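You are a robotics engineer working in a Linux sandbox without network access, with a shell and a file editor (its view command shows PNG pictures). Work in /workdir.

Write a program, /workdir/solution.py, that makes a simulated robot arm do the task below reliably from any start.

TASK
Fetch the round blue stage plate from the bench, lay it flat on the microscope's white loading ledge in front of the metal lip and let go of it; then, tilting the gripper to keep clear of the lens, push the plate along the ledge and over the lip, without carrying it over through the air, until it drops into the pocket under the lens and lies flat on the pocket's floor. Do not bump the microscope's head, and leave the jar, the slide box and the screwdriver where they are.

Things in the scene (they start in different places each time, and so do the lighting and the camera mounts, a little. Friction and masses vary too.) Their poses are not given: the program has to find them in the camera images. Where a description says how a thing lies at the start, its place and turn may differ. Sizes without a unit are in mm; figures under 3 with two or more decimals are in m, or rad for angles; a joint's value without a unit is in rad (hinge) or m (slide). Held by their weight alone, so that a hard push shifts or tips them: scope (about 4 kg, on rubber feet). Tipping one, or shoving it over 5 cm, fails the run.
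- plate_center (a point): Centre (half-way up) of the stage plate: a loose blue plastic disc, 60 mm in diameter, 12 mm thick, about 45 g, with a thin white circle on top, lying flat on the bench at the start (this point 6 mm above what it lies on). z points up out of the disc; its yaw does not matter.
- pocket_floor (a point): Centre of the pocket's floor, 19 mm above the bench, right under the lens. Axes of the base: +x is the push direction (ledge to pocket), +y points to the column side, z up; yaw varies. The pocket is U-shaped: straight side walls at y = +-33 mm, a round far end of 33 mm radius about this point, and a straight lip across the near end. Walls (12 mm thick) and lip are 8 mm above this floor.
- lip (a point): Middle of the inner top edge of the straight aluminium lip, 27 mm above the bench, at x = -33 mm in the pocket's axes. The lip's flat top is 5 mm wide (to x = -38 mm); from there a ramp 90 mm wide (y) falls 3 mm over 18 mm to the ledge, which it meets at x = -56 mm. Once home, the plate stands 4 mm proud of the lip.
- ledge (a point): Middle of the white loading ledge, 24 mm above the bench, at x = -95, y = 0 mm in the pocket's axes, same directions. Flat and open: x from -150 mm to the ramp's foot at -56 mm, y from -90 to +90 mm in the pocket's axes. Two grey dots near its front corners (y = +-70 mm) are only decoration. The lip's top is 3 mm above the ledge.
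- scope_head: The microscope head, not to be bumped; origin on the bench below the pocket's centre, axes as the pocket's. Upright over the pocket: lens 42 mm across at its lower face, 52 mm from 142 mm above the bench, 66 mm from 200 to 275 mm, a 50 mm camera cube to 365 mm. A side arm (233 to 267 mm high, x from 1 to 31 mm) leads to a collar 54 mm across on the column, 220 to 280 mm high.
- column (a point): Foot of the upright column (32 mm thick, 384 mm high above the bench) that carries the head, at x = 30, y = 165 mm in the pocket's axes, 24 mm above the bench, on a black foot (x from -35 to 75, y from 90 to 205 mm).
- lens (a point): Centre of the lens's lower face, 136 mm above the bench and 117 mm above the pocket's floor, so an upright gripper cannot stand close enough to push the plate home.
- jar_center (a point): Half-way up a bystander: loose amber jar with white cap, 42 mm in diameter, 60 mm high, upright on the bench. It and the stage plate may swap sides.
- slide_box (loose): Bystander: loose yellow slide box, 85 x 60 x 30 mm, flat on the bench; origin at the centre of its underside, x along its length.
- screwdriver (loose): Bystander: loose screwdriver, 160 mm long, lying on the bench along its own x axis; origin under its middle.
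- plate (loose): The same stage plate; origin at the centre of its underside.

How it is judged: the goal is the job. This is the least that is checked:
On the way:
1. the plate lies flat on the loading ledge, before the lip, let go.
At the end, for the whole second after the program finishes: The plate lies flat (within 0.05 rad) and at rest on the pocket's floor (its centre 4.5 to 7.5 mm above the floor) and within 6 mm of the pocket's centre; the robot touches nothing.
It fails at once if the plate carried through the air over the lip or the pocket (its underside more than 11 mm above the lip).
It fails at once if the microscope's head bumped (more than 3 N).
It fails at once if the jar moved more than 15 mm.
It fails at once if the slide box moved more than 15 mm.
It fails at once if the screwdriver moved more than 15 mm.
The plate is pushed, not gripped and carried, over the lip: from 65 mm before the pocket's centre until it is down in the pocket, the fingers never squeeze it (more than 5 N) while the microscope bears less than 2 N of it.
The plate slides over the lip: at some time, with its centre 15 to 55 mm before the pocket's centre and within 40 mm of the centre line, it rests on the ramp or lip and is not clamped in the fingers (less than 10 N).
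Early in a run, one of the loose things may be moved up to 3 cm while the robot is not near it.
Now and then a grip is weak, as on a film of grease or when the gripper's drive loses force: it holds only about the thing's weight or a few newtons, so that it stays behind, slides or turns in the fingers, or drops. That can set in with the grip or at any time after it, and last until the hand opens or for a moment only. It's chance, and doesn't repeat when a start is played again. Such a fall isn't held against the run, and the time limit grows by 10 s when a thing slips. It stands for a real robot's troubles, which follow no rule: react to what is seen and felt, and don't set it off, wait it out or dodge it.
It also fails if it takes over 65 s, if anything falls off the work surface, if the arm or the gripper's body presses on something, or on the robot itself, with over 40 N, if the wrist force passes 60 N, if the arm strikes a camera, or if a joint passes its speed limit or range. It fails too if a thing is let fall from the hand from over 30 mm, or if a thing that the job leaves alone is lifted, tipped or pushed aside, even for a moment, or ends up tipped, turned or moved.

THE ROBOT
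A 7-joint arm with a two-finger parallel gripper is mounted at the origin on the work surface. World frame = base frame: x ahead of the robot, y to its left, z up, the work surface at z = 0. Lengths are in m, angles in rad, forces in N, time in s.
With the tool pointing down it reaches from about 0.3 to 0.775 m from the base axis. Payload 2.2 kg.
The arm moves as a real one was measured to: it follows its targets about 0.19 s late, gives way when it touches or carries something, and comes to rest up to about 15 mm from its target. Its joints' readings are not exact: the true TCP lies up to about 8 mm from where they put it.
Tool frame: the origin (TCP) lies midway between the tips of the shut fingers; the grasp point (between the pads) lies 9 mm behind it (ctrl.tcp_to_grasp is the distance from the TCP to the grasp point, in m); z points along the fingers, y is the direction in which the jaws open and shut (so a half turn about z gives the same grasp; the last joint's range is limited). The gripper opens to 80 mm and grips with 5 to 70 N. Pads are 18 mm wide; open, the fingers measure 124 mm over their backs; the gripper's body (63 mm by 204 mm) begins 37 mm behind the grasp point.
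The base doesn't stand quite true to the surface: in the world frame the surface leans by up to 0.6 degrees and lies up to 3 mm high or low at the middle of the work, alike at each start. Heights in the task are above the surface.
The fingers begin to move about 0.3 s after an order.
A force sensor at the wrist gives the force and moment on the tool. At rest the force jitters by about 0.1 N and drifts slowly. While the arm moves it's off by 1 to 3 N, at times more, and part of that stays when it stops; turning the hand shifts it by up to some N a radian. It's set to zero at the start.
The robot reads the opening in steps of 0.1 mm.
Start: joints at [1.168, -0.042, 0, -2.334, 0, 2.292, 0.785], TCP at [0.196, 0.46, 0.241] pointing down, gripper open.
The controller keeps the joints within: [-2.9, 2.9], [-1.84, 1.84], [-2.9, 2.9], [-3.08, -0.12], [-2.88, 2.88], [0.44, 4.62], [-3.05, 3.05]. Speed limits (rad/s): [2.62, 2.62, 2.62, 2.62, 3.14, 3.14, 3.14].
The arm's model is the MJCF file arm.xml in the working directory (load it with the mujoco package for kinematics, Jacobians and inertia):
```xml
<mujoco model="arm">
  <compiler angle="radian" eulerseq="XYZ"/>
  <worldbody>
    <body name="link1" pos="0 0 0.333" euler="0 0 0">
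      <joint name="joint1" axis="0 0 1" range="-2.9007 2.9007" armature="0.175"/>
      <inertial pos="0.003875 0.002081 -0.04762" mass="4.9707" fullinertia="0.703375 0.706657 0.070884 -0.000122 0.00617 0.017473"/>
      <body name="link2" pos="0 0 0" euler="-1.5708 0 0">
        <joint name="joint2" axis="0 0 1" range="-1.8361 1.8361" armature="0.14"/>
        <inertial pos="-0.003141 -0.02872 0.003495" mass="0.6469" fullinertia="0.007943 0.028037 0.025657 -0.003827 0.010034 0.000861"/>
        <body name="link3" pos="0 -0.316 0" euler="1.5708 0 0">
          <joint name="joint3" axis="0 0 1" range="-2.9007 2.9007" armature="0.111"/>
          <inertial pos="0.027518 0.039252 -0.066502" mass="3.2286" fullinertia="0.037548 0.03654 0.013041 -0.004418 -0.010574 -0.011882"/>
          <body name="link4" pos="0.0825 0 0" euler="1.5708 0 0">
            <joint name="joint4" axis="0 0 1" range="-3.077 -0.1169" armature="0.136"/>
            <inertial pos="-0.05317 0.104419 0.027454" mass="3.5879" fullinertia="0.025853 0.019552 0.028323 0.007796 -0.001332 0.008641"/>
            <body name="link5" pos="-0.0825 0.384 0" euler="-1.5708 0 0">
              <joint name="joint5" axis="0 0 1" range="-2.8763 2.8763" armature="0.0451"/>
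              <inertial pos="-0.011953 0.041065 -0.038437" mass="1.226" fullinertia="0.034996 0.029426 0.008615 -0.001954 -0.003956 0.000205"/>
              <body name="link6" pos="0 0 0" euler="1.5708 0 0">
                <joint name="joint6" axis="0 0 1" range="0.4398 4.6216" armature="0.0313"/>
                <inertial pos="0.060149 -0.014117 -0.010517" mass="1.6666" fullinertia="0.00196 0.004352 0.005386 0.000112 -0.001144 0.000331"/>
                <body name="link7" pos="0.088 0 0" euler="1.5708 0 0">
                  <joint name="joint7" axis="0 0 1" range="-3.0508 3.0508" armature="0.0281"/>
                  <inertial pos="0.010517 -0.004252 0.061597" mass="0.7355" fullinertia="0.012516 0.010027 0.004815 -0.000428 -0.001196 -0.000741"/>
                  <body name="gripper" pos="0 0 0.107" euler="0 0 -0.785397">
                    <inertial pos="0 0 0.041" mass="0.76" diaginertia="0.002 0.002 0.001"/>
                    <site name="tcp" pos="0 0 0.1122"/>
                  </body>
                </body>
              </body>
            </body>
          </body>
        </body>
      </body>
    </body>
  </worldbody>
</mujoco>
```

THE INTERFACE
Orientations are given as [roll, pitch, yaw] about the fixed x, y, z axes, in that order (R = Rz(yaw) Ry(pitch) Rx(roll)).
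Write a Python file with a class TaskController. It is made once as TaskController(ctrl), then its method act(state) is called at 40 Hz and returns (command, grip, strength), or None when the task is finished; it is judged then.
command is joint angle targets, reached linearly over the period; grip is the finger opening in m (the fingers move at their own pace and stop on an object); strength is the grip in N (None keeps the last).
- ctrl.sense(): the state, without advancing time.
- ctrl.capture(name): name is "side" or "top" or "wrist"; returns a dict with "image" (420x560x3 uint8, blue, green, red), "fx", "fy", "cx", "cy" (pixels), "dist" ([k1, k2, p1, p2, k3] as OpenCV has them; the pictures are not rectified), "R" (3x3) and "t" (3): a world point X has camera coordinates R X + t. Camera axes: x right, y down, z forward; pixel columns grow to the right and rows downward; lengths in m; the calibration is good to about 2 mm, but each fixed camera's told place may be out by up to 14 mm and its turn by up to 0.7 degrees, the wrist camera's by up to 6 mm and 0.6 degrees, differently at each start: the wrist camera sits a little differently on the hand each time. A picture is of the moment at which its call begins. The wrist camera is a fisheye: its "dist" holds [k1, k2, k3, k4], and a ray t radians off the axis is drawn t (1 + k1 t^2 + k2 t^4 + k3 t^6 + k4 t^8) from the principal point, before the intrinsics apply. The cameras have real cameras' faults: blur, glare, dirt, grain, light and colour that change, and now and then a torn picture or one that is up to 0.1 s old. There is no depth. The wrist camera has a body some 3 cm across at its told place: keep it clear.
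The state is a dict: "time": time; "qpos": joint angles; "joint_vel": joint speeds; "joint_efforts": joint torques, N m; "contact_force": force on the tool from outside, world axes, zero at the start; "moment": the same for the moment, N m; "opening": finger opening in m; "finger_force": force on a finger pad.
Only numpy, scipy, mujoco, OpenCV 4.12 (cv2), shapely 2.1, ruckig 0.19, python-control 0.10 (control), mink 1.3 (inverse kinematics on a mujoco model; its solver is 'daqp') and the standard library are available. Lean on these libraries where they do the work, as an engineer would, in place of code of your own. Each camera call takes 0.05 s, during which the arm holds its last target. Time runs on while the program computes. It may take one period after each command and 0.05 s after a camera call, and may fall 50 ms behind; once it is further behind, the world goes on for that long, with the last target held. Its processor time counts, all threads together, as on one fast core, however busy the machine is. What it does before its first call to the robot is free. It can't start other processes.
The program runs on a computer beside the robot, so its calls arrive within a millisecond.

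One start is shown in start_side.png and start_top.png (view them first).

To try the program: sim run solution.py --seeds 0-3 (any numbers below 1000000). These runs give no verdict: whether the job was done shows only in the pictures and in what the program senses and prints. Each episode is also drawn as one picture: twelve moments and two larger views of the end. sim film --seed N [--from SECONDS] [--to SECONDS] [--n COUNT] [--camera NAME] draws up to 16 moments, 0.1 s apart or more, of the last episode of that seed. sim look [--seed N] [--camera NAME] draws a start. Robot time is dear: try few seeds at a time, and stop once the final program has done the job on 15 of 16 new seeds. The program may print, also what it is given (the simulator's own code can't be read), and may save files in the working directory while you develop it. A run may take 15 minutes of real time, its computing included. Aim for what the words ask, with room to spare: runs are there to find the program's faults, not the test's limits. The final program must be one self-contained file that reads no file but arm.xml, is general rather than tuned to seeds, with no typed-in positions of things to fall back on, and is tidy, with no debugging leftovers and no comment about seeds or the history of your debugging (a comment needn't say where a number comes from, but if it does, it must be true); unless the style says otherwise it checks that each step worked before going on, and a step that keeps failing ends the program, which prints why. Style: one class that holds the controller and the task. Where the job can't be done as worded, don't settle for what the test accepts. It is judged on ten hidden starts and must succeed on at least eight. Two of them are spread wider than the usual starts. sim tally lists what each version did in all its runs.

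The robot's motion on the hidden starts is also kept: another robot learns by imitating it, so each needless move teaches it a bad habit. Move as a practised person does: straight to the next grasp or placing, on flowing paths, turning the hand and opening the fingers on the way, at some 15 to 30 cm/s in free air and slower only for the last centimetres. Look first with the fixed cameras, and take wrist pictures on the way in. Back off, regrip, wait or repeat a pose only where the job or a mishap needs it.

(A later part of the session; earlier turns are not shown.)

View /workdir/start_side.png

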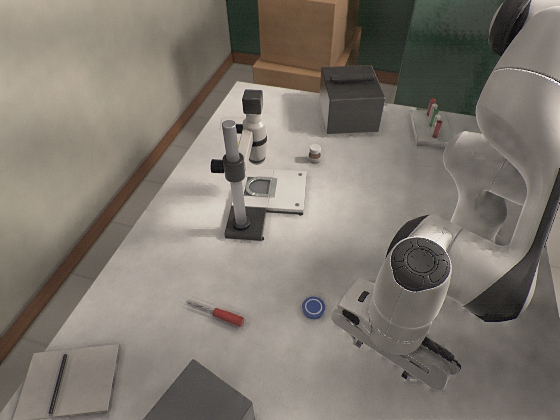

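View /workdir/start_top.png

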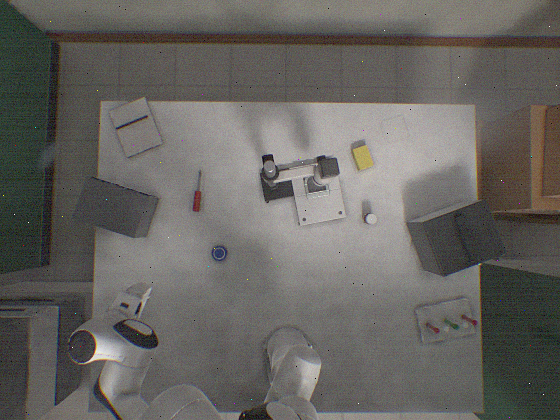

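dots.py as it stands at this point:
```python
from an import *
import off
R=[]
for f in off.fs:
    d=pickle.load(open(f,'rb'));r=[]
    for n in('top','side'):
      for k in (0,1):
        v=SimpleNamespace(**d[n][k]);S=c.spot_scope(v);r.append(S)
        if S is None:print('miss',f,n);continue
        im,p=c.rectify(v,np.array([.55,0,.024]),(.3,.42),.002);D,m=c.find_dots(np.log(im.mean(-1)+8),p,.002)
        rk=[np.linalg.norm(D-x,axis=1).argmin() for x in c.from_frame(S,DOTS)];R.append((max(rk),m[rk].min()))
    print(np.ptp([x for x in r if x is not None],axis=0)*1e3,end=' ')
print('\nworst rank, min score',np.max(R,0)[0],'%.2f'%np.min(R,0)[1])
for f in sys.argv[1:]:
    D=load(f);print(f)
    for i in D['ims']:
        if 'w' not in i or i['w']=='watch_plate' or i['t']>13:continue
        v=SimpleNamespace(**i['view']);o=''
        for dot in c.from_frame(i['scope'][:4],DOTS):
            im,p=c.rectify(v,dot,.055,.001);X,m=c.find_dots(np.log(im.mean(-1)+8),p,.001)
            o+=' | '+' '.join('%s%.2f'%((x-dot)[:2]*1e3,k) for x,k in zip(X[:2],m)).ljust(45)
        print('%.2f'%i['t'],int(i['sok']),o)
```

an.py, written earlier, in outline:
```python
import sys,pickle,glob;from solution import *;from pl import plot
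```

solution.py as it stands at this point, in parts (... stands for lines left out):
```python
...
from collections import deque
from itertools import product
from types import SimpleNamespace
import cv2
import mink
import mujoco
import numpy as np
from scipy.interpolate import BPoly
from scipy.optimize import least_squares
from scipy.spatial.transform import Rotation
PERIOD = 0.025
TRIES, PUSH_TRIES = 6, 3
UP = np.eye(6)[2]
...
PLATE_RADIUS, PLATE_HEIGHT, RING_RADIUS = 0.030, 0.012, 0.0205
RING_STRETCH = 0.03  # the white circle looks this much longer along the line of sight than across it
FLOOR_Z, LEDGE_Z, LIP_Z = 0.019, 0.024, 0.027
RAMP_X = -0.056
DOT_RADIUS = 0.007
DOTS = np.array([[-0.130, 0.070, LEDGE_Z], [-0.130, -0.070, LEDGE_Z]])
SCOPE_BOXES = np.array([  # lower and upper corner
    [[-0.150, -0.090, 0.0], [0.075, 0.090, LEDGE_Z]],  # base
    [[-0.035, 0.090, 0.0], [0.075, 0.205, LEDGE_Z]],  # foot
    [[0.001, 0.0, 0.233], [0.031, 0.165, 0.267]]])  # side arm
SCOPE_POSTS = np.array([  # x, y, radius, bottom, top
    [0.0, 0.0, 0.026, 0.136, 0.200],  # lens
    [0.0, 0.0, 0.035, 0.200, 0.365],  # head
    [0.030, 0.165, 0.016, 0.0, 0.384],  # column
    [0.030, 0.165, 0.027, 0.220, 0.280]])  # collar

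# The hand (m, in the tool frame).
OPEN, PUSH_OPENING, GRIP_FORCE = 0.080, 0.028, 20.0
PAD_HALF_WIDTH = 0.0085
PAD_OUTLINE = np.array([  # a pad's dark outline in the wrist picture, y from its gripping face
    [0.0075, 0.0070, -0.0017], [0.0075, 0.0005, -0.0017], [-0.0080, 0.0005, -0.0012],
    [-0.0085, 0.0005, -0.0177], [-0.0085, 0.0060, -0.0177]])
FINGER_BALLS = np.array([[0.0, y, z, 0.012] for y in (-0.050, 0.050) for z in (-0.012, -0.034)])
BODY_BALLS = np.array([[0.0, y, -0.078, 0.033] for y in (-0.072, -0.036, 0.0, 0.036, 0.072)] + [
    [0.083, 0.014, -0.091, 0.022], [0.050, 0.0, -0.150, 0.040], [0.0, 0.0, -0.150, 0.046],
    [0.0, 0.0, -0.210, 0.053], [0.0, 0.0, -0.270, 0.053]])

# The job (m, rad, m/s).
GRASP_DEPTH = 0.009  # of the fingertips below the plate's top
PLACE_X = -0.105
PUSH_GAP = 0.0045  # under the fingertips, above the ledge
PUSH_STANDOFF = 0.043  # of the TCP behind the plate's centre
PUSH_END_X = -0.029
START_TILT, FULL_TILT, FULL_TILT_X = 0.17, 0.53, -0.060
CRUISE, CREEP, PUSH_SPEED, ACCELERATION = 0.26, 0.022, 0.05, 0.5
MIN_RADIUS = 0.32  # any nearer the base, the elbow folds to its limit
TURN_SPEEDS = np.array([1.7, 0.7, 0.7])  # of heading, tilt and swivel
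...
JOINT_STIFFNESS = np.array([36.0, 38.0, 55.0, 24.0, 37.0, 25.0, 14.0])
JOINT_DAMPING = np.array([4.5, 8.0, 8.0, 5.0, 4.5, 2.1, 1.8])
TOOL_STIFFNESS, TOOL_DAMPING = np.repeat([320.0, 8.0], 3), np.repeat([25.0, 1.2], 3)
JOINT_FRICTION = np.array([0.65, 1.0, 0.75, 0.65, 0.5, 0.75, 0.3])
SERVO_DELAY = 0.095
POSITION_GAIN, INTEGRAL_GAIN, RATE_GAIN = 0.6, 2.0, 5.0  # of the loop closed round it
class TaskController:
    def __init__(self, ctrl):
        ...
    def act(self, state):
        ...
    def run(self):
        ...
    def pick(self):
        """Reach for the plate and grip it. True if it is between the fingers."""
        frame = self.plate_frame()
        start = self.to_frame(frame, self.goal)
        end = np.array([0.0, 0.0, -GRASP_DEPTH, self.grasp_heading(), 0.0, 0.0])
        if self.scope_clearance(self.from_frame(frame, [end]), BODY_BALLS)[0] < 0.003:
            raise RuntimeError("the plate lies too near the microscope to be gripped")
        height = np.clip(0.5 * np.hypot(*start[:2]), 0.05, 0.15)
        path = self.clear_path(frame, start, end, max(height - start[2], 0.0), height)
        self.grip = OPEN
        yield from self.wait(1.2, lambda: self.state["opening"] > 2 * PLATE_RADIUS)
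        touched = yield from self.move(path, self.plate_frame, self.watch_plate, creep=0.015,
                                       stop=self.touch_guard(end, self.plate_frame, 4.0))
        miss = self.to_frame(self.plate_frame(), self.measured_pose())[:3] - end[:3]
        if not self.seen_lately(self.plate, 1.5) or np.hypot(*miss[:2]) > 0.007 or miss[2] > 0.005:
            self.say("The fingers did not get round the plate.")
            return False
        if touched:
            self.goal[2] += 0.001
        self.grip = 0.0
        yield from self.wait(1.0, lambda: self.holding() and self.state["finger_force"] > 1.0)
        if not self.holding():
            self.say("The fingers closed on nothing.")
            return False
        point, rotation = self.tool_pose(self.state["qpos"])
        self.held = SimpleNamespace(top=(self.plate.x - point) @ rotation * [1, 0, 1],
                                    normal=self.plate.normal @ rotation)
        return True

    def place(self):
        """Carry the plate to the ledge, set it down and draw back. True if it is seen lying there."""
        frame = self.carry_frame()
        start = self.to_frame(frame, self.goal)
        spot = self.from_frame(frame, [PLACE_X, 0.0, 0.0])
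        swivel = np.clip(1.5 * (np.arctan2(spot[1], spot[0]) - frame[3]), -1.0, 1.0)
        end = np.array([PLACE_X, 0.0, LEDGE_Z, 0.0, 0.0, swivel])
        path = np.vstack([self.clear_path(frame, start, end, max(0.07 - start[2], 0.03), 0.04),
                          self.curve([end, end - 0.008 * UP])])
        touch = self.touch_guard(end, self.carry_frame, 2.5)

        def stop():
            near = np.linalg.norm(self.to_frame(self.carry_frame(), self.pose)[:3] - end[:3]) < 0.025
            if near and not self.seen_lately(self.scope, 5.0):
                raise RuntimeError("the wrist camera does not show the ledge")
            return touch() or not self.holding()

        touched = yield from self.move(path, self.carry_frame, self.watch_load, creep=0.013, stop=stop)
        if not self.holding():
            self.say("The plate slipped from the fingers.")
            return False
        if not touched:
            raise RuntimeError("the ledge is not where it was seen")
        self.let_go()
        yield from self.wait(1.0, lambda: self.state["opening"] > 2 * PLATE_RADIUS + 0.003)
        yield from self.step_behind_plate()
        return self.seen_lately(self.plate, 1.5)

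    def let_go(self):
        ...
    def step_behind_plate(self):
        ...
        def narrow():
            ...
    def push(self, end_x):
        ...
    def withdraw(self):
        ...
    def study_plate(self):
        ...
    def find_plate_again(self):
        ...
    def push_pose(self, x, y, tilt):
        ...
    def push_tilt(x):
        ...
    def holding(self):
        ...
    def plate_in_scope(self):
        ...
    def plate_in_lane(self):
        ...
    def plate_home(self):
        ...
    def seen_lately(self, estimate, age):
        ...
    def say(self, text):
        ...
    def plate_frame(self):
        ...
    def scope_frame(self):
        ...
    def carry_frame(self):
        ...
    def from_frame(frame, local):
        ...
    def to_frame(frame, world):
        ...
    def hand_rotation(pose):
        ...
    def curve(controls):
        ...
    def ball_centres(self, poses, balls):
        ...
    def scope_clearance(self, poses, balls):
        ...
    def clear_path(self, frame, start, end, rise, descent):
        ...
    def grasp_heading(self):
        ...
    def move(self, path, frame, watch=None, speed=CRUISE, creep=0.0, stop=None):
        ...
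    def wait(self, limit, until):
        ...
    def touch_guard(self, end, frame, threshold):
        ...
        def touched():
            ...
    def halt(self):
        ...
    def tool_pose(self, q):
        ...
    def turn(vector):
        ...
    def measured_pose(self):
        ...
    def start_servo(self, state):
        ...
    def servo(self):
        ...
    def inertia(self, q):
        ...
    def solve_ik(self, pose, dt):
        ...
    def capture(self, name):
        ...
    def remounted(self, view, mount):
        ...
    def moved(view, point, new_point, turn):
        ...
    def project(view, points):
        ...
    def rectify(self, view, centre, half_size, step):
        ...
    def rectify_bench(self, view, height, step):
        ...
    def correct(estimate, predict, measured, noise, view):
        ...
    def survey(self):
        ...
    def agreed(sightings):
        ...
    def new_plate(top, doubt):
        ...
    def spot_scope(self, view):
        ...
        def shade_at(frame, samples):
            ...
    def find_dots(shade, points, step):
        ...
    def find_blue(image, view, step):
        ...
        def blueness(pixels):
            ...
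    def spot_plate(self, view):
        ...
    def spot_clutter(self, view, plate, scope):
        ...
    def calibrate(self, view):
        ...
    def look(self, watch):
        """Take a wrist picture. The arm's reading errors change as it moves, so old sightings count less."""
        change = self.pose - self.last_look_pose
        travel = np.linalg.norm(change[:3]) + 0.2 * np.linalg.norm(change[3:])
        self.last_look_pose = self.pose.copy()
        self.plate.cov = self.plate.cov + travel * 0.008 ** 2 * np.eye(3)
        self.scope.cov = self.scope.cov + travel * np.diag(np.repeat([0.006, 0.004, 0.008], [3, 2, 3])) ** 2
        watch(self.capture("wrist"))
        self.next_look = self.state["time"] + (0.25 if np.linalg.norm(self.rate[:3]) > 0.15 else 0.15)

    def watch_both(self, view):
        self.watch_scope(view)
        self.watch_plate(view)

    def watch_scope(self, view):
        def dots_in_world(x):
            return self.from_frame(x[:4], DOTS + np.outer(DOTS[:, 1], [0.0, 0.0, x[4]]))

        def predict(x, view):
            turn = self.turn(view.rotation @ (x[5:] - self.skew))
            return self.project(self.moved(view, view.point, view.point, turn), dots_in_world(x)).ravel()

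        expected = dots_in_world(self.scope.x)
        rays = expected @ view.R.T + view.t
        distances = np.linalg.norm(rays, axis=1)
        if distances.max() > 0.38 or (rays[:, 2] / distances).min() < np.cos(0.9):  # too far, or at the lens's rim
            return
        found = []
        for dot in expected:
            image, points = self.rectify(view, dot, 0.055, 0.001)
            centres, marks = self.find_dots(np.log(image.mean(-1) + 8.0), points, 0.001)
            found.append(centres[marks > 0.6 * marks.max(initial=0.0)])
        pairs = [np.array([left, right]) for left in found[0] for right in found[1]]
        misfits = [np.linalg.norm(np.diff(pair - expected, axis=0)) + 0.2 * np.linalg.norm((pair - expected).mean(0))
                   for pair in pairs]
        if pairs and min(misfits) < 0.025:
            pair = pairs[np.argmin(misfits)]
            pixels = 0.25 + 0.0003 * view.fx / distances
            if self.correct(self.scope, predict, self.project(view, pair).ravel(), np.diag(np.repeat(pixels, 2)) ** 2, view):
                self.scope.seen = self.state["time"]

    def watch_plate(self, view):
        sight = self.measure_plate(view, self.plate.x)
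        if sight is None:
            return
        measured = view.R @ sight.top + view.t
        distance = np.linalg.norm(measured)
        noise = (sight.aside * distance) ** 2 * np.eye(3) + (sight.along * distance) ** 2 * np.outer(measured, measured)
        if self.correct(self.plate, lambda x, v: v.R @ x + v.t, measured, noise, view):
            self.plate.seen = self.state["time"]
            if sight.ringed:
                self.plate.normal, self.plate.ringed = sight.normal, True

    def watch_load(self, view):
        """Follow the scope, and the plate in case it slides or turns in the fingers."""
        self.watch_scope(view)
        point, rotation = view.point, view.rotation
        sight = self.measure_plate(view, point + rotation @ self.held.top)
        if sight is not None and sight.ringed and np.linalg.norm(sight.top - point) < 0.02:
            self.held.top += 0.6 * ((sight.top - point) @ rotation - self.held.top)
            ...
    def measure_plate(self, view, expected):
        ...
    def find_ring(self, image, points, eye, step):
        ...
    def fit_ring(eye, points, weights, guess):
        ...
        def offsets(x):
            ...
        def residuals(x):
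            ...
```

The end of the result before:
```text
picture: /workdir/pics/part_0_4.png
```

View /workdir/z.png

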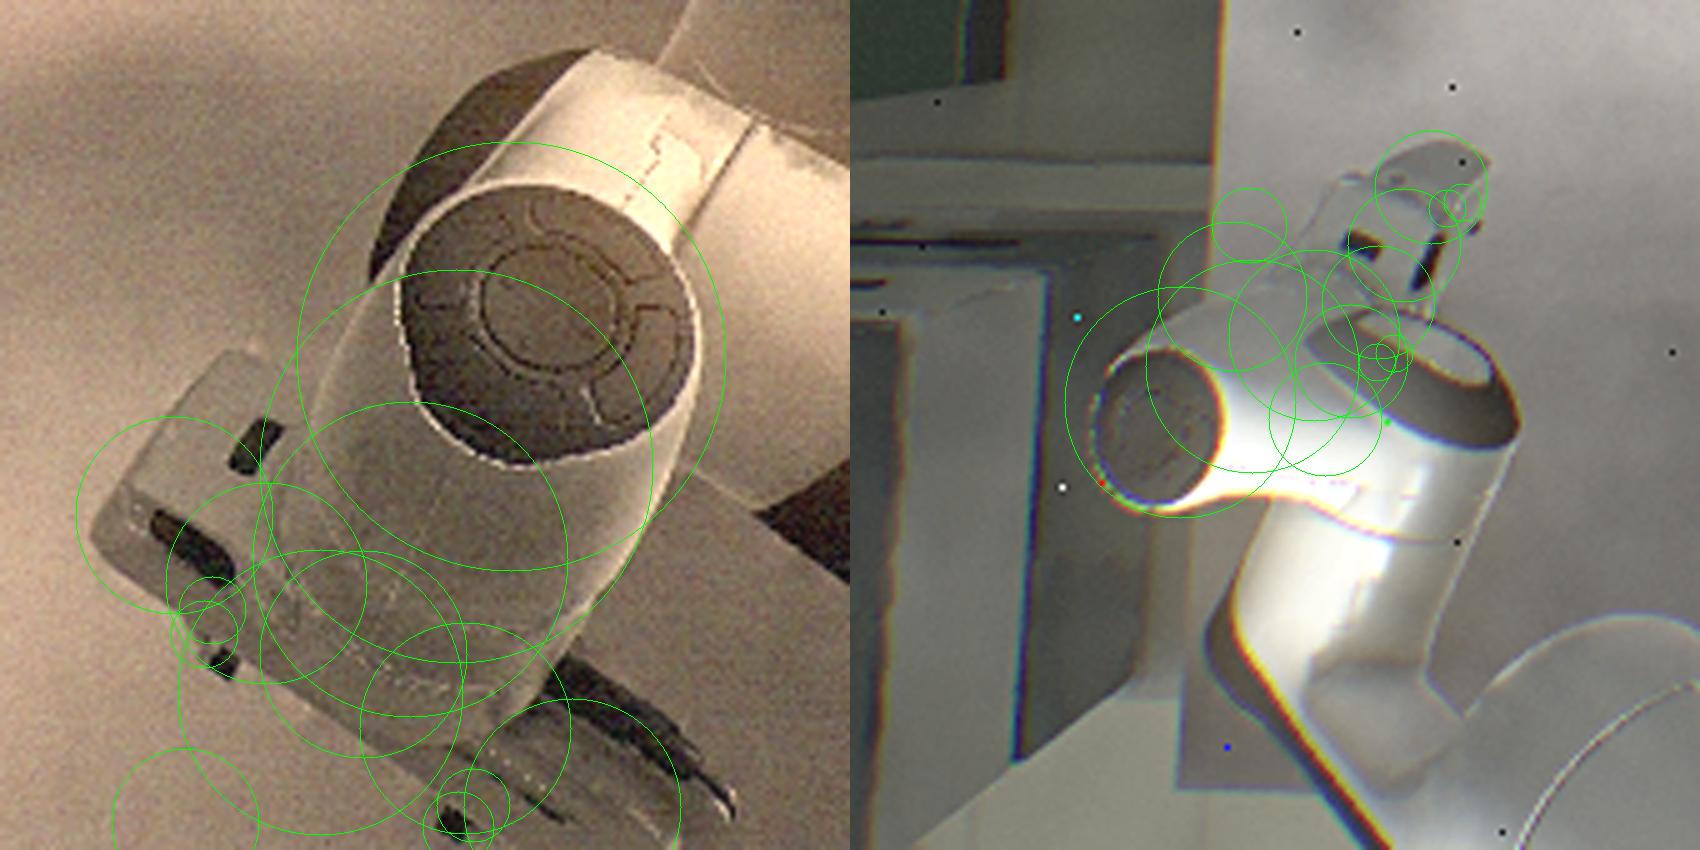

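```bash
cd /workdir; sed -i 's/\[0.050, 0.0, -0.150, 0.040\]/[0.0, 0.060, -0.140, 0.035]/' solution.py; sh go.sh 7-14 2>&1 | grep -v drawn | sed 's/peaks.*: {/{/'
```

View /workdir/pics/part_0_4.png

```text
seed 7: ran (14.22 s, 0.3 s of it while the program computed)
  {'wrist_N': 5.76, 'joint_speed': 0.69}
  printed:
     12.8 s  The plate lies in the pocket.
    data/run_1799215536673.pkl [(0.36, 4.06, False), (4.61, 7.53, True), (7.91, 8.78, False), (8.88, 11.53, False), (11.53, 12.71, False)]
    final [ 1.   0.9 32.7] [-19.3  -0.7] skew [  0.6   6.5   8.7 -23.8] scope [ 566.6  -35.     0.  -167.3]
seed 8: ran (15.72 s, 0.29 s of it while the program computed)
  {'wrist_N': 4.49, 'joint_speed': 0.33}
  printed:
     14.3 s  The plate lies in the pocket.
    data/run_1799215539359.pkl [(0.36, 5.56, False), (6.11, 9.03, True), (9.41, 10.28, False), (10.38, 13.03, False), (13.03, 14.21, False)]
    final [ 1.1 -0.8 32.7] [-21.    2.5] skew [ -0.3   5.3   4.9 -22.3] scope [671.9  25.8   0.4 161.7]
seed 9: ran (15.03 s, 0.36 s of it while the program computed)
  {'wrist_N': 6.15, 'joint_speed': 0.55}
  printed:
     13.6 s  The plate lies in the pocket.
    data/run_1799215537070.pkl [(0.37, 5.24, False), (5.79, 8.34, True), (8.72, 9.59, False), (9.69, 12.34, False), (12.34, 13.52, False)]
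    final [ 0.3  0.2 32.1] [-14.4   1.9] skew [ -2.3   1.5   2.3 -25.8] scope [576.4 -56.9  -0.7 158.3]
seed 10: ran (13.47 s, 0.29 s of it while the program computed)
  {'wrist_N': 4.72, 'joint_speed': 0.58}
  printed:
     12.1 s  The plate lies in the pocket.
    data/run_1799215537923.pkl [(0.36, 3.56, False), (4.11, 6.78, True), (7.16, 8.03, False), (8.16, 10.78, False), (10.78, 11.96, False)]
    final [ 1.3 -0.3 32.8] [-21.6   1.2] skew [  1.8   3.8   5.1 -24. ] scope [ 628.6   21.1    1.3 -217.9]
seed 11: ran (15.16 s, 0.28 s of it while the program computed)
  {'wrist_N': 6.46, 'joint_speed': 0.36}
  printed:
     13.8 s  The plate lies in the pocket.
    data/run_1799215551911.pkl [(0.34, 5.49, False), (6.04, 8.47, True), (8.84, 9.72, False), (9.82, 12.47, False), (12.47, 13.64, False)]
    final [ 2.2 -0.  32.3] [-23.   -1.4] skew [  1.5   5.6   4.7 -25.6] scope [ 578.5 -106.4   -0.3 -288.2]
seed 12: ran (8.12 s, 0.2 s of it while the program computed)
  {'wrist_N': 2.93, 'joint_speed': 0.62}
  printed:
    Giving up: the wrist camera does not show the ledge
    data/run_1799215546428.pkl [(0.35, 4.38, False)]
    final [-114.   310.3   14. ] [-19.   -9.3] skew [0. 0. 0. 0.] scope [ 570.6  119.2   -0.  -189.4]
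seed 13: ran (8.43 s, 0.21 s of it while the program computed)
  {'wrist_N': 3.1, 'joint_speed': 0.58}
  printed:
    Giving up: the ledge is not where it was seen
    data/run_1799215547407.pkl [(0.36, 3.38, False), (3.93, 7.13, False)]
    final [-292.   389.3    0.4] [ -4.  -15.1] skew [-1.8 -5.3 -0.  35.2] scope [ 583.6  -42.1   11.8 -138.5]
seed 14: ran (15.39 s, 0.32 s of it while the program computed)
  {'wrist_N': 6.13, 'joint_speed': 0.35}
  printed:
     14.0 s  The plate lies in the pocket.
    data/run_1799215555473.pkl [(0.36, 5.58, False), (6.13, 8.71, True), (9.08, 9.96, False), (10.06, 12.68, False), (12.68, 13.86, False)]
    final [ 2.  -0.1 32.1] [-12.7   3.8] skew [ -2.7  -2.    4.8 -34.1] scope [ 574.8 -127.    -1.5  211. ]
8 run
```

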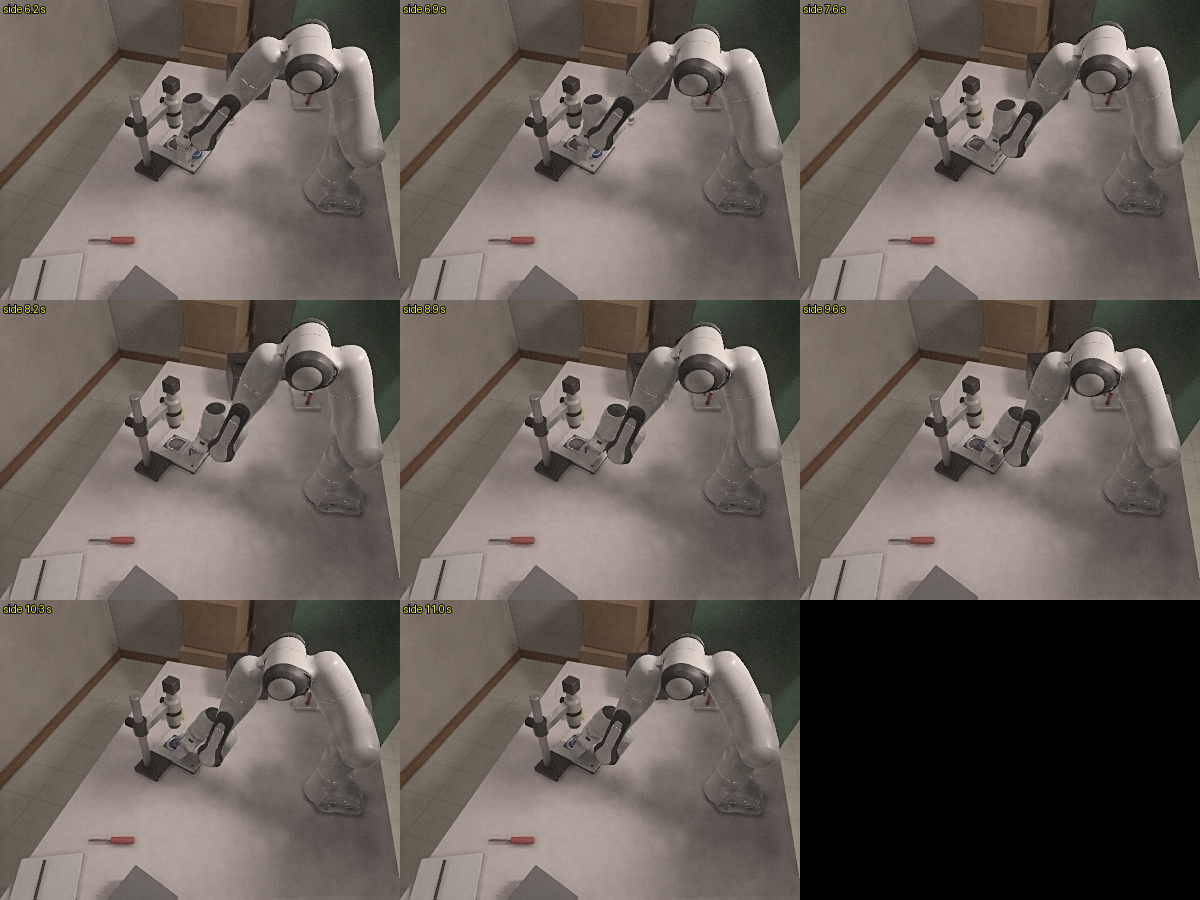

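```bash
cd /workdir; python an.py data/run_1799215546428.pkl 4.4 9 | cut -c1-190; cp m_w.png r1.png; python an.py data/run_1799215547407.pkl 3.9 9 | cut -c1-190; python dots.py data/run_1799215546428.pkl data/run_1799215547407.pkl | tail -n +3; python -c "
import cv2,numpy as np
f=lambda n:cv2.imread(n)
def pick(im):
    t=[im[r*240:r*240+240,k*340:k*340+340] for r in range(5) for k in range(6)];t=[t[int(i)] for i in np.linspace(5,29,12)];return np.vstack([np.hstack(t[:6]),np.hstack(t[6:])])
cv2.imwrite('z.png',np.vstack([pick(f('r1.png')),pick(f('m_w.png'))]))"
```

View /workdir/z.png

```text
5.38 0.012 load tcp [-113.1  308.4   25.4] S 0 [ 570.6  119.2   -0.  -189.4    0.     0.     0.     0. ] P 0 [-113.6  308.5   34.4] [-28.4 -18.9] 1 [-0.1  0.3 -9.1]
5.67 0.011 load tcp [-122.   259.4   53.9] S 0 [ 570.6  119.2   -0.  -189.4    0.     0.     0.     0. ] P 0 [-122.5  259.5   63. ] [-27.9  -5.3] 1 [-0.1  0.4 -9.1]
5.97 0.009 load tcp [-127.3  188.5   65.3] S 0 [ 570.6  119.2   -0.  -189.4    0.     0.     0.     0. ] P 0 [-127.6  188.8   74.4] [-23.7   5.4] 1 [-0.   0.4 -9.1]
6.28 0.009 load tcp [-125.4  117.5   66.4] S 0 [ 570.6  119.2   -0.  -189.4    0.     0.     0.     0. ] P 0 [-125.4  117.9   75.4] [-18.2  13.6] 1 [-0.1  0.4 -9.1]
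6.58 0.036 load tcp [-119.9   56.6   62.3] S 0 [ 570.6  119.2   -0.  -189.4    0.     0.     0.     0. ] P 0 [-119.6   57.    71.1] [-18.4  16.3] 1 [-0.2  0.3 -8.9]
4.86 0.013 load tcp [-243.9  280.1   60.2] S 0 [ 582.2  -30.2   -0.  -145.1    0.     0.     0.     0. ] P 0 [-243.3  280.    68.8] [-10.  -14.6] 1 [-0.4 -0.1 -8.8]
5.16 0.011 load tcp [-211.   213.2   65.4] S 0 [ 582.2  -30.2   -0.  -145.1    0.     0.     0.     0. ] P 0 [-210.4  213.1   74. ] [-10.7 -17.2] 1 [-0.5 -0.1 -8.7]
5.46 0.011 load tcp [-176.6  142.6   66.7] S 0 [ 582.2  -30.2   -0.  -145.1    0.     0.     0.     0. ] P 0 [-175.9  142.5   75.3] [ -9.3 -18.5] 1 [-0.6 -0.1 -8.6]
5.76 0.036 load tcp [-143.2   76.1   63.8] S 0 [ 582.2  -30.2   -0.  -145.1    0.     0.     0.     0. ] P 0 [-142.6   76.    72.5] [ -8.  -14.5] 1 [-0.6 -0.1 -8.6]
6.06 0.040 load tcp [-122.5   39.6   44.9] S 1 [ 583.6  -42.1   11.8 -138.5   -1.8   -5.3   -0.    35.2] P 0 [-121.9   39.5   53.4] [ -6.9 -16.5] 1 [-0.6 -0.1 -8.6]
6.26 0.036 load tcp [-112.6   15.8   37.7] S 0 [ 583.6  -42.1   11.8 -138.5   -1.8   -5.3   -0.    35.2] P 0 [-111.9   15.8   46.3] [ -3.7 -17.8] 1 [-0.6 -0.1 -8.6]
data/run_1799215546428.pkl
5.38 0  |                                               |                                              
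5.67 0  | [-12.8  28.9]0.49                             |                                              
5.97 0  | [ -0.3 -10.6]0.64 [-9.5 24.2]0.31             | [-7.  -7.4]0.56 [-25.3  39.8]0.37            
6.28 0  | [  3.7 -10.2]0.72 [10.7 45.3]0.32             | [ -4.  -10.6]0.55 [-22.   36.2]0.31          
6.58 0  |                                               | [  0.1 -10.7]0.71 [-21.4  26.1]0.39          
data/run_1799215547407.pkl
4.86 0  | [-26.1  32.2]0.50 [-34.2  -4.9]0.30           | [  0.7 -15.1]0.70 [-33.3  32.1]0.37          
5.16 0  | [ 11.1 -27. ]0.53 [-19.4  20.2]0.43           | [  5.2 -21.1]0.80 [-27.4  13.6]0.49          
5.46 0  |                                               | [  8.5 -25.1]0.79 [-21.7   1.6]0.42          
5.76 0  |                                               | [ 11.1 -27.3]0.81 [-17.6  -9.8]0.44          
6.06 1  | [-1.1  0.2]0.40                               | [ 4.4 -1.9]0.80 [-22.1   9.8]0.34            
6.26 0  | [  8.9 -19.3]0.81                             | [ 3.4 -3.2]0.77 [-22.4  11.8]0.30
```

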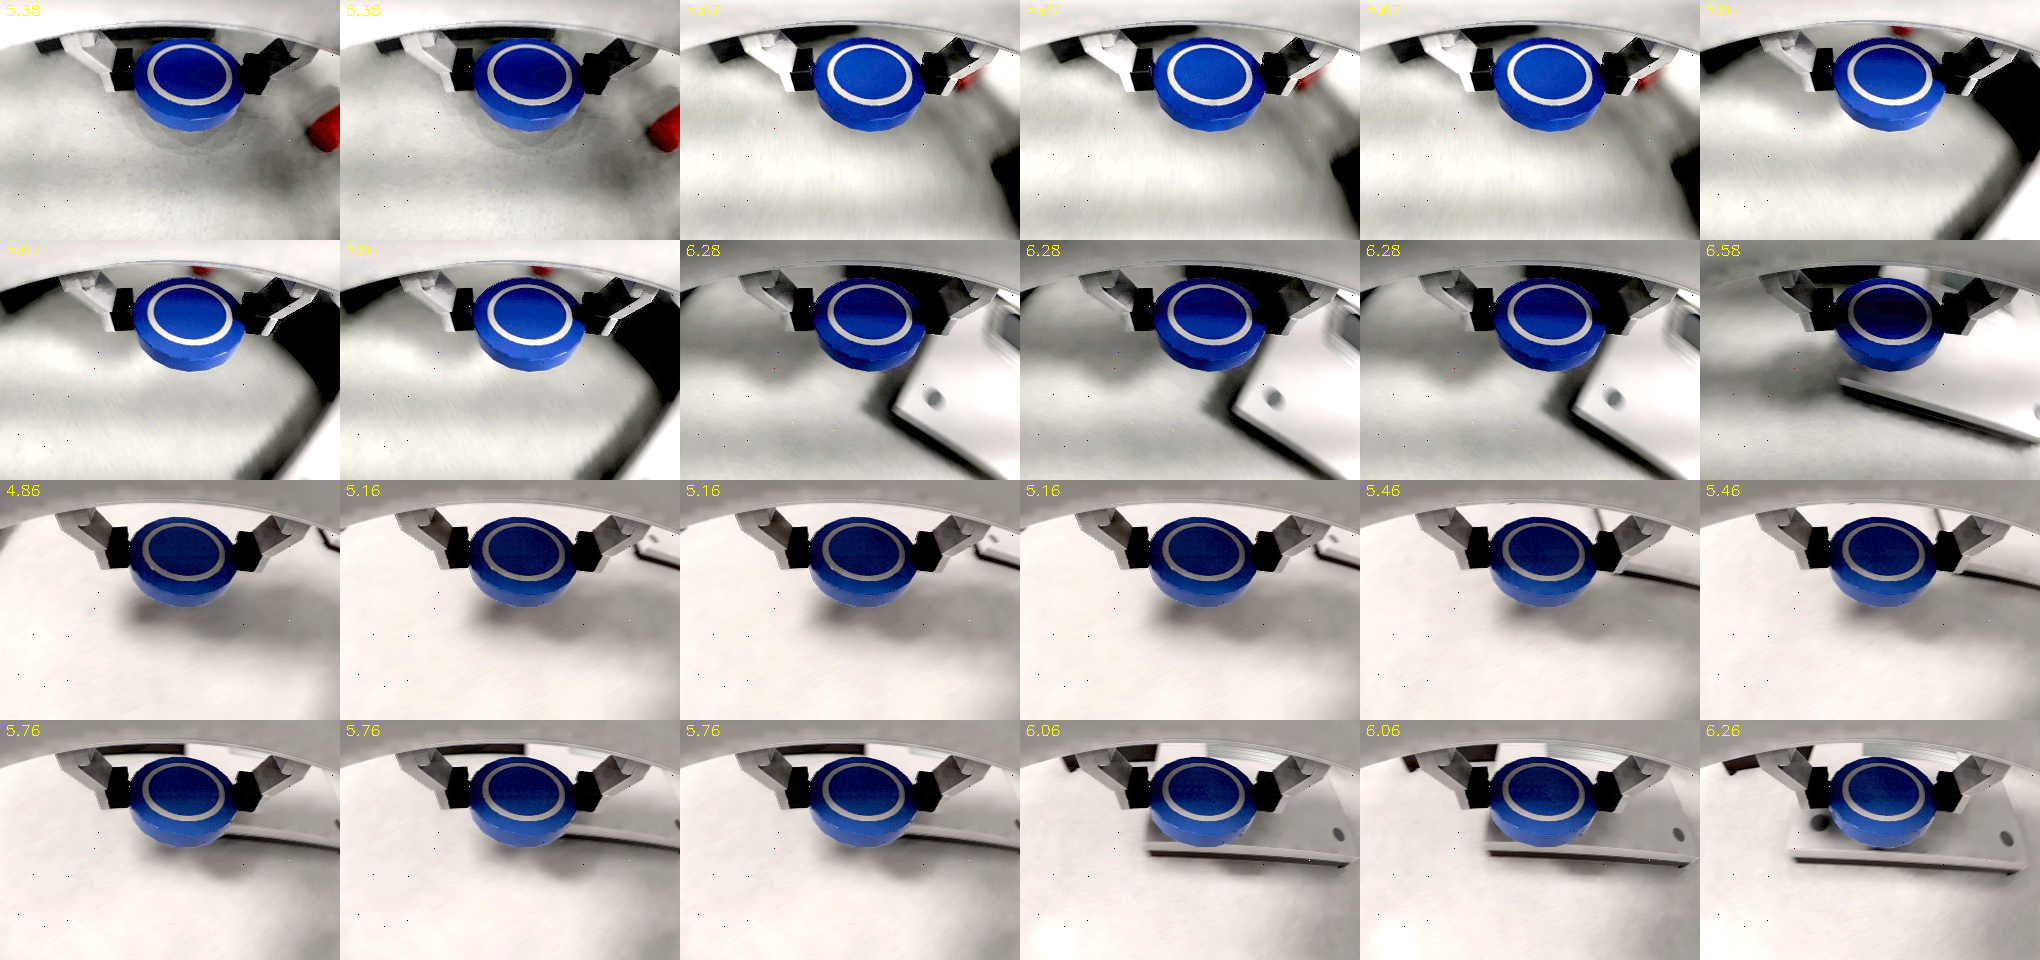

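```bash
cd /workdir; python - <<'E'
s=open('solution.py').read()
def rep(a,b,n=1):
    global s
    assert s.count(a)>=1,a
    s=s.replace(a,b)
a=s.index("    def watch_scope");b=s.index("    def watch_plate")
s=s[:a]+'''    def watch_scope(self, view):
        """Correct the scope's frame and the hand's skew by the dots that are in plain sight."""
        def dots_in_world(x):
            return self.from_frame(x[:4], DOTS + np.outer(DOTS[:, 1], [0.0, 0.0, x[4]]))

        def predict(x, view):
            turn = self.turn(view.rotation @ (x[5:] - self.skew))
            return self.project(self.moved(view, view.point, view.point, turn), dots_in_world(x)[seen]).ravel()

        seen, pixels, noise, marks = [], [], [], []
        reach = min(0.022 + 2.5 * np.sqrt(np.trace(self.scope.cov[:3, :3])), 0.06)
        for k, dot in enumerate(dots_in_world(self.scope.x)):
            ray = view.R @ dot + view.t
            distance = np.linalg.norm(ray)
            if not 0.085 < distance < 0.38 or ray[2] < 0.4 * distance:
                continue
            image, points = self.rectify(view, dot, reach, 0.001)
            for centre, mark in zip(*self.find_dots(np.log(image.mean(-1) + 8.0), points, 0.001)):
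                if not self.hidden(view, centre):
                    seen.append(k)
                    marks.append(mark)
                    pixels.extend(self.project(view, centre))
                    noise.extend([(0.3 + 0.0003 * view.fx / distance) * distance / ray[2]] * 2)
                    break
        if sum(marks) > 0.55:
            if self.correct(self.scope, predict, np.array(pixels), np.diag(noise) ** 2, view):
                self.scope.seen = self.state["time"] if len(seen) == 2 else self.scope.seen
            else:
                self.scope.seen = -np.inf

    def hidden(self, view, point):
        """Whether the hand or the plate in it stands between the wrist camera and a point."""
        eye, target = (np.array([-view.R.T @ view.t, point]) - view.point) @ view.rotation
        ray = (target - eye) / np.linalg.norm(target - eye)
        balls = FINGER_BALLS + np.outer(np.sign(FINGER_BALLS[:, 1]), [0, (self.state["opening"] - OPEN) / 2, 0, 0])
        if self.held:
            balls = np.vstack([balls, [*self.held.top + [0, 0, PLATE_HEIGHT / 2], PLATE_RADIUS]])
        behind_body = np.cross(ray, BODY_EDGE - eye)[1] > 0.0
        return behind_body or np.any(np.linalg.norm(np.cross(balls[:, :3] - eye, ray), axis=1) < balls[:, 3] + 0.003)

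'''+s[b:]
rep("FINGER_BALLS = np","BODY_EDGE = np.array([0.028, 0.0, -0.050])  # where the gripper's body cuts off the wrist camera's view\nFINGER_BALLS = np")
a=s.index("    def move(");b=s.index("    def wait(")
s=s[:a]+'''    def move(self, path, frame, watch=None, speed=CRUISE, creep=0.0, stop=None, sure=None):
        """Follow a path given in a frame that may be corrected on the way. True if stop() ended it.

        The last stretch of length creep is slow, and is entered only while sure() holds.
        """
        poses = self.from_frame(frame(), path)
        times, left = self.timetable(poses, speed, creep)
        anchor, last, elapsed, waited = frame(), self.state["time"], 0.0, 0.0
        while elapsed < times[-1] + 0.15 and waited < 1.5:
            to_go = np.interp(elapsed, times, left)
            self.looking = watch is not None and creep < to_go < 0.33  # a picture would delay feeling a touch
            if self.looking and self.state["time"] >= self.next_look:
                self.look(watch)
            dt, last = self.state["time"] - last, self.state["time"]
            if sure and creep < to_go < creep + 0.008 and not sure():
                waited += dt
            else:
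                elapsed += dt
            anchor += (frame() - anchor) * min(1.0, 5.0 * dt)
            self.goal = self.from_frame(anchor, [np.interp(elapsed + PERIOD, times, column) for column in path.T])
            yield
            self.looking = False
            if np.linalg.norm(self.force) > 30.0:
                raise RuntimeError("the hand ran into something")
            if stop and stop():
                self.halt()
                return True
        return False

    @staticmethod
    def timetable(poses, speed, creep):
        """For each pose of a path, the time at which it is passed and the length still to go."""
        steps = np.diff(poses, axis=0)
        steps[:, 3] -= np.diff(np.arctan2(poses[:, 1], poses[:, 0]))  # what the last joint has to turn
        seconds = np.column_stack([np.linalg.norm(steps[:, :3], axis=1) / speed, steps[:, 3:] / TURN_SPEEDS])
        lengths = speed * np.linalg.norm(seconds, ord=4, axis=1) + 1e-9
        done = np.cumsum(lengths) - lengths / 2
        left = lengths.sum() - done
        speeds = np.sqrt(ACCELERATION * np.minimum(2 * done, left)).clip(None, speed)
        if creep:
            speeds = np.minimum(speeds, np.sqrt(CREEP ** 2 + ACCELERATION * (left - creep).clip(0.0)))
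        return np.append(0.0, np.cumsum(lengths / speeds)), np.append(left + lengths / 2, 0.0)

'''+s[b:]
rep("""self.plate_frame, self.watch_plate, creep=0.015,
                                       stop=self.touch_guard(end, self.plate_frame, 4.0))""","""self.plate_frame, self.watch_both, creep=0.015,
                                       stop=self.touch_guard(end, self.plate_frame, 4.0),
                                       sure=lambda: self.seen_lately(self.plate, 0.6))""")
rep("if not self.seen_lately(self.plate, 1.5) or np.hypot","if np.hypot")
a=s.index("\n        def stop():\n");b=s.index("        if not self.holding():\n            self.say(\"The plate slipped")
s=s[:a]+'''        touched = yield from self.move(path, self.carry_frame, self.watch_load, creep=0.013,
                                       stop=lambda: touch() or not self.holding(),
                                       sure=lambda: self.seen_lately(self.scope, 0.8))
'''+s[b:]
rep("the ledge is not where it was seen","the ledge could not be seen or felt under the plate")
rep("(0.25 if np.linalg.norm(self.rate[:3]) > 0.15 else 0.15)","(0.22 if np.linalg.norm(self.rate[:3]) > 0.2 else 0.12)")
open('solution.py','w').write(s)
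E
cat > rs.py <<'E'
from an import *
import time
for f in sys.argv[1:]:
    D=load(f);print(f);I=[i for i in D['ims'] if 'w' in i];T=np.array([l['st']['time'] for l in D['log']])
    c.scope=SimpleNamespace(x=np.r_[D['log'][0]['scope'][:4],0,0,0,0],seen=-9,cov=np.diag([0.015, 0.015, 0.006, 0.012, 0.006, 0.008, 0.008, 0.03])**2);lp=None
    for i in I:
        v=SimpleNamespace(**i['view']);c.state=dict(D['log'][abs(T-i['t']).argmin()]['st'],time=i['t']);c.skew=v.skew
        p,R=c.tool_pose(v.q-.015*v.qd);v.late=c.moved(v,v.point,p,R@v.rotation.T)
        c.held=None if i['held'] is None else SimpleNamespace(top=i['held'])
        if lp is not None:c.scope.cov=c.scope.cov+np.linalg.norm(v.point-lp)*1.3*np.diag(np.repeat([0.006, 0.004, 0.008], [3, 2, 3]))**2
        lp=v.point;x0=c.scope.x;c0=c.scope.cov;t=time.process_time();c.watch_scope(v);t=time.process_time()-t
        print('%.2f %.3f'%(i['t'],t),'pair' if c.scope.seen==i['t'] else 'one ' if c.scope.x is not x0 else 'REJ ' if c.scope.cov is not c0 else '    ',c.to_frame(c.scope.x[:4],v.point)*1e3,c.scope.x*1e3)
E
python rs.py data/run_1799215546428.pkl data/run_1799215547407.pkl; python rs.py data/run_1799215315546.pkl | head -50
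```

```text
data/run_1799215546428.pkl
1.38 0.000      [-355.7  275.6  217.9] [ 570.6  119.2   -0.  -189.4    0.     0.     0.     0. ]
1.57 0.000      [-330.8  280.   209.7] [ 570.6  119.2   -0.  -189.4    0.     0.     0.     0. ]
1.77 0.000      [-301.8  283.3  200.1] [ 570.6  119.2   -0.  -189.4    0.     0.     0.     0. ]
1.98 0.000      [-273.7  285.7  189.6] [ 570.6  119.2   -0.  -189.4    0.     0.     0.     0. ]
2.27 0.013      [-224.9  281.9  171.6] [ 570.6  119.2   -0.  -189.4    0.     0.     0.     0. ]
2.58 0.012      [-185.2  287.8  150. ] [ 570.6  119.2   -0.  -189.4    0.     0.     0.     0. ]
2.88 0.012      [-147.7  293.5  113.3] [ 570.6  119.2   -0.  -189.4    0.     0.     0.     0. ]
3.17 0.000      [-122.   303.    66.9] [ 570.6  119.2   -0.  -189.4    0.     0.     0.     0. ]
3.38 0.000      [-113.3  307.4   39.1] [ 570.6  119.2   -0.  -189.4    0.     0.     0.     0. ]
3.58 0.000      [-112.8  309.    24.7] [ 570.6  119.2   -0.  -189.4    0.     0.     0.     0. ]
5.38 0.000      [-113.1  308.4   25.4] [ 570.6  119.2   -0.  -189.4    0.     0.     0.     0. ]
5.67 0.012      [-122.   259.4   53.9] [ 570.6  119.2   -0.  -189.4    0.     0.     0.     0. ]
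5.97 0.014 one  [-128.3  197.6   63.9] [ 570.1  110.1    1.4 -188.7    0.1   -0.3   -0.3    0.6]
6.28 0.023 pair [-131.7  125.1   63.7] [ 574.7  110.     2.7 -194.4    1.2    1.7    1.   -35.2]
6.58 0.017 one  [-125.9   64.5   59.3] [ 574.6  109.7    3.  -194.3    1.1    1.8    1.4  -35.6]
data/run_1799215547407.pkl
0.41 0.000      [-452.4  429.4  242. ] [ 582.2  -30.2   -0.  -145.1    0.     0.     0.     0. ]
0.61 0.000      [-450.9  429.   241.5] [ 582.2  -30.2   -0.  -145.1    0.     0.     0.     0. ]
0.81 0.000      [-437.3  425.9  232.7] [ 582.2  -30.2   -0.  -145.1    0.     0.     0.     0. ]
1.01 0.000      [-422.1  420.9  215.3] [ 582.2  -30.2   -0.  -145.1    0.     0.     0.     0. ]
1.31 0.000      [-386.7  409.2  179.8] [ 582.2  -30.2   -0.  -145.1    0.     0.     0.     0. ]
1.61 0.000      [-353.   397.5  142.9] [ 582.2  -30.2   -0.  -145.1    0.     0.     0.     0. ]
1.91 0.000      [-319.9  386.7  102.5] [ 582.2  -30.2   -0.  -145.1    0.     0.     0.     0. ]
2.21 0.000      [-298.2  379.2   62.4] [ 582.2  -30.2   -0.  -145.1    0.     0.     0.     0. ]
2.41 0.000      [-291.9  375.9   36.2] [ 582.2  -30.2   -0.  -145.1    0.     0.     0.     0. ]
2.61 0.000      [-291.4  376.1   22.7] [ 582.2  -30.2   -0.  -145.1    0.     0.     0.     0. ]
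4.86 0.012      [-243.9  280.1   60.2] [ 582.2  -30.2   -0.  -145.1    0.     0.     0.     0. ]
5.16 0.026 pair [-223.9  231.2   62.6] [ 591.9  -50.2    2.8 -146.9    3.     5.3    0.7  -15.1]
5.46 0.022 one  [-190.2  161.4   63.6] [ 592.7  -51.     3.1 -146.2    2.6    5.     0.4  -15.7]
5.76 0.021 one  [-158.4   96.6   60.1] [ 594.1  -52.8    3.7 -145.9    2.1    5.3   -0.3  -17.5]
6.06 0.021 REJ  [-134.8   47.7   52.9] [ 594.1  -52.8    3.7 -145.9    2.1    5.3   -0.3  -17.5]
6.26 0.026 pair [-130.7   31.    50. ] [ 598.8  -61.4   -0.5 -152.2    2.     5.2    0.1  -27.8]
data/run_1799215315546.pkl
1.11 0.000      [-229.7  408.2  213.3] [528.3   8.1  -0.   47.1   0.    0.    0.    0. ]
1.41 0.000      [-172.6  364.7  184.4] [528.3   8.1  -0.   47.1   0.    0.    0.    0. ]
1.71 0.000      [-117.2  321.7  152.7] [528.3   8.1  -0.   47.1   0.    0.    0.    0. ]
2.01 0.013      [-69.8 289.2 121.5] [528.3   8.1  -0.   47.1   0.    0.    0.    0. ]
2.31 0.014 one  [-44.4 270.2  76.7] [526.5  12.7  -1.7  46.8  -0.1   0.7  -0.3  -2.8]
2.51 0.013 one  [-41.3 269.3  49.3] [526.2  12.6  -1.8  46.8  -0.1   0.8  -0.1  -2.9]
2.71 0.011      [-41.1 269.4  29.8] [526.2  12.6  -1.8  46.8  -0.1   0.8  -0.1  -2.9]
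2.91 0.011      [-41.3 269.2  20.1] [526.2  12.6  -1.8  46.8  -0.1   0.8  -0.1  -2.9]
4.18 0.012      [-42.4 270.3   5. ] [526.2  12.6  -1.8  46.8  -0.1   0.8  -0.1  -2.9]
4.38 0.012      [-41.8 270.7   6.4] [526.2  12.6  -1.8  46.8  -0.1   0.8  -0.1  -2.9]
4.61 0.013      [-46.1 267.9  28.6] [526.2  12.6  -1.8  46.8  -0.1   0.8  -0.1  -2.9]
4.91 0.027 one  [-88.2 218.   58.1] [528.8  15.9  -0.1  46.5  -0.    0.3   0.2  -8.8]
5.21 0.024 pair [-111.4  151.8   67.3] [531.7  12.6  -0.4  42.5   0.2   1.3  -0.2 -28.4]
5.51 0.020 pair [-111.    83.1   66. ] [531.7  12.3   0.2  41.8   0.1   1.7  -0.6 -29.4]
5.81 0.018 pair [-107.4   31.8   61.2] [531.6  11.3  -0.2  41.7  -0.3   0.8  -0.4 -28.9]
6.01 0.016 pair [-106.1    8.3   52.6] [531.4  10.5  -0.5  41.6  -0.6   0.2  -0.4 -27.9]
6.23 0.015 pair [-105.7    0.7   36.3] [531.2  10.1  -0.7  41.7  -1.   -0.3  -0.2 -27.3]
6.96 0.015 pair [-103.7   -1.1   27.2] [531.1   9.9  -1.   41.6  -1.2  -0.5   0.2 -27.1]
7.18 0.014 pair [-105.5   -1.1   27.1] [531.1   9.9  -1.   41.6  -1.2  -0.5   0.2 -27.1]
7.38 0.015 pair [-125.3   -0.8   26.1] [531.1   9.8  -0.7  41.9  -1.   -0.1   0.9 -27.2]
7.93 0.015 pair [-147.9   -0.4   26.8] [530.4   9.6  -0.6  42.3  -0.7   0.1   1.2 -27.6]
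8.13 0.015 pair [-146.5   -0.4   27.5] [530.4   9.7  -0.5  42.   -1.   -0.2   1.1 -27.4]
8.33 0.015 pair [-136.2   -0.5   30.1] [530.4   9.7  -0.6  41.8  -1.2  -0.4   1.2 -27.2]
8.53 0.015 pair [-127.    -0.3   30.3] [530.3   9.6  -0.7  41.5  -1.4  -0.4   1.3 -26.9]
8.76 0.015 pair [-115.4   -0.2   31.2] [530.2   9.5  -0.9  41.3  -1.4  -0.4   1.7 -26.5]
8.96 0.015 pair [-105.4   -0.3   31.4] [530.1   9.4  -1.1  41.2  -1.5  -0.3   2.1 -26.3]
9.16 0.015 pair [-95.2  -1.   31.8] [530.    9.4  -1.3  41.2  -1.5  -0.3   2.5 -26.3]
9.38 0.015 pair [-83.5  -1.1  31.9] [529.8   9.4  -1.4  41.   -1.6   0.1   3.  -25.7]
9.58 0.015 pair [-73.1  -1.4  31.7] [529.6   9.4  -1.6  40.9  -1.8   0.5   3.3 -25.2]
9.78 0.015 pair [-63.   -1.5  32.5] [529.5   9.3  -1.7  40.9  -1.9   1.    3.7 -24.8]
10.01 0.008 one  [-51.3  -1.8  32.1] [529.5   9.4  -1.8  40.9  -1.9   0.9   3.8 -24.8]
10.21 0.008 one  [-40.   -2.5  32.8] [529.5   9.4  -1.8  41.   -1.9   0.9   3.9 -24.9]
11.76 0.017 pair [-105.7   -1.2   74.2] [530.6   9.5  -0.8  40.3  -1.9   0.6   6.  -25.8]
11.83 0.015 pair [-105.9   -1.3   74.3] [530.6   9.5  -0.7  40.2  -2.    0.6   6.1 -25.9]
12.03 0.015 pair [-105.8   -1.4   74.2] [530.5   9.5  -0.7  40.1  -2.    0.6   6.  -26. ]
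12.26 0.015 pair [-95.2  -2.   71. ] [530.5   9.4  -0.8  39.9  -1.9   0.5   6.1 -26.2]
12.46 0.015 pair [-68.4  -2.3  60.6] [530.2   9.4  -1.2  39.7  -1.9   0.3   7.1 -26.3]
13.21 0.009 one  [-41.7  -0.2  31.8] [529.3   9.3  -1.4  39.6  -1.9   0.1   8.3 -26.5]
13.41 0.008 one  [-40.7  -0.4  32. ] [529.3   9.3  -1.4  39.7  -1.9   0.1   8.4 -26.6]
15.06 0.016 pair [-105.8   -2.    74.1] [530.3   9.4  -0.6  39.5  -1.9   0.1  10.  -26.7]
15.13 0.015 pair [-105.9   -2.1   74.1] [530.3   9.5  -0.6  39.5  -1.9   0.1  10.  -26.7]
15.33 0.014 pair [-105.9   -2.1   74.2] [530.3   9.4  -0.7  39.5  -1.9   0.1  10.  -26.7]
15.53 0.015 pair [-97.8  -2.6  71.5] [530.3   9.4  -0.7  39.4  -1.9   0.1  10.1 -26.7]
15.76 0.015 pair [-68.8  -3.1  61.2] [530.    9.3  -1.   39.4  -1.9   0.4  10.8 -26.4]
16.51 0.009 one  [-41.5  -0.4  31.8] [529.3   9.2  -1.3  39.3  -1.9   0.3  11.9 -26.6]
16.71 0.008 one  [-40.5  -0.5  31.9] [529.3   9.2  -1.2  39.3  -1.9   0.3  11.8 -26.6]
16.91 0.008 one  [-30.7  -1.7  32.8] [529.3   9.2  -1.2  39.3  -1.9   0.3  11.8 -26.6]
18.41 0.017 pair [-105.8   -1.9   74.5] [530.1   9.4  -0.5  39.1  -1.8   0.3  13.1 -26.9]
18.48 0.015 pair [-106.    -2.    74.6] [530.1   9.4  -0.5  39.1  -1.8   0.3  13.1 -26.9]
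```

```bash
cd /workdir; sed -i 's/balls\[:, 3\] + 0.003)/balls[:, 3] + 0.006)/' solution.py; cat > go.sh <<'E'
cat solution.py dbg_tail.py $2 > dbg.py; sim run dbg.py --seeds $1 2>&1 | grep -v -e drawn -e printed: | sed 's/peaks.*: {/{/'
E
sh go.sh 12-15
```

```text
seed 12: ran (14.31 s, 0.28 s of it while the program computed)
  {'wrist_N': 6.34, 'joint_speed': 0.64}
     12.9 s  The plate lies in the pocket.
    data/run_1799215694530.pkl [(0.35, 4.4, False), (4.95, 7.58, True), (7.95, 8.85, False), (8.93, 11.6, False), (11.6, 12.8, False)]
    final [ 0.4  0.2 30.3] [ 1.2 -0.3] skew [  0.7  -2.6  26.9 -44.1] scope [ 572.6  109.1    2.2 -184.6]
seed 13: ran (13.57 s, 0.28 s of it while the program computed)
  {'wrist_N': 6.41, 'joint_speed': 0.62}
     12.2 s  The plate lies in the pocket.
    data/run_1799215693463.pkl [(0.34, 3.39, False), (3.94, 6.84, True), (7.22, 8.12, False), (8.19, 10.87, False), (10.87, 12.07, False)]
    final [ 0.5  0.5 31.8] [-13.3   1.4] skew [  1.    5.6   3.9 -25.6] scope [ 597.2  -60.9    0.2 -151.1]
seed 14: ran (15.67 s, 0.29 s of it while the program computed)
  {'wrist_N': 5.38, 'joint_speed': 0.34}
     14.3 s  The plate lies in the pocket.
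    data/run_1799215697218.pkl [(0.35, 5.6, False), (6.15, 8.93, True), (9.3, 10.2, False), (10.3, 12.95, False), (12.95, 14.15, False)]
    final [ 0.9 -1.1 31.3] [-5.1  0.4] skew [  2.9   0.7  10.9 -14.4] scope [ 574.9 -128.8   -1.2  193.4]
seed 15: ran (16.37 s, 0.29 s of it while the program computed)
  {'wrist_N': 5.87, 'joint_speed': 0.42}
     15.0 s  The plate lies in the pocket.
    data/run_1799215695349.pkl [(0.36, 5.68, False), (6.23, 9.58, True), (9.96, 10.86, False), (10.96, 13.66, False), (13.66, 14.86, False)]
    final [ 1.7 -0.5 33.1] [-22.2   0.2] skew [  3.1   4.   13.8 -28.7] scope [ 606.4   97.7    2.9 -276.7]
4 run
```

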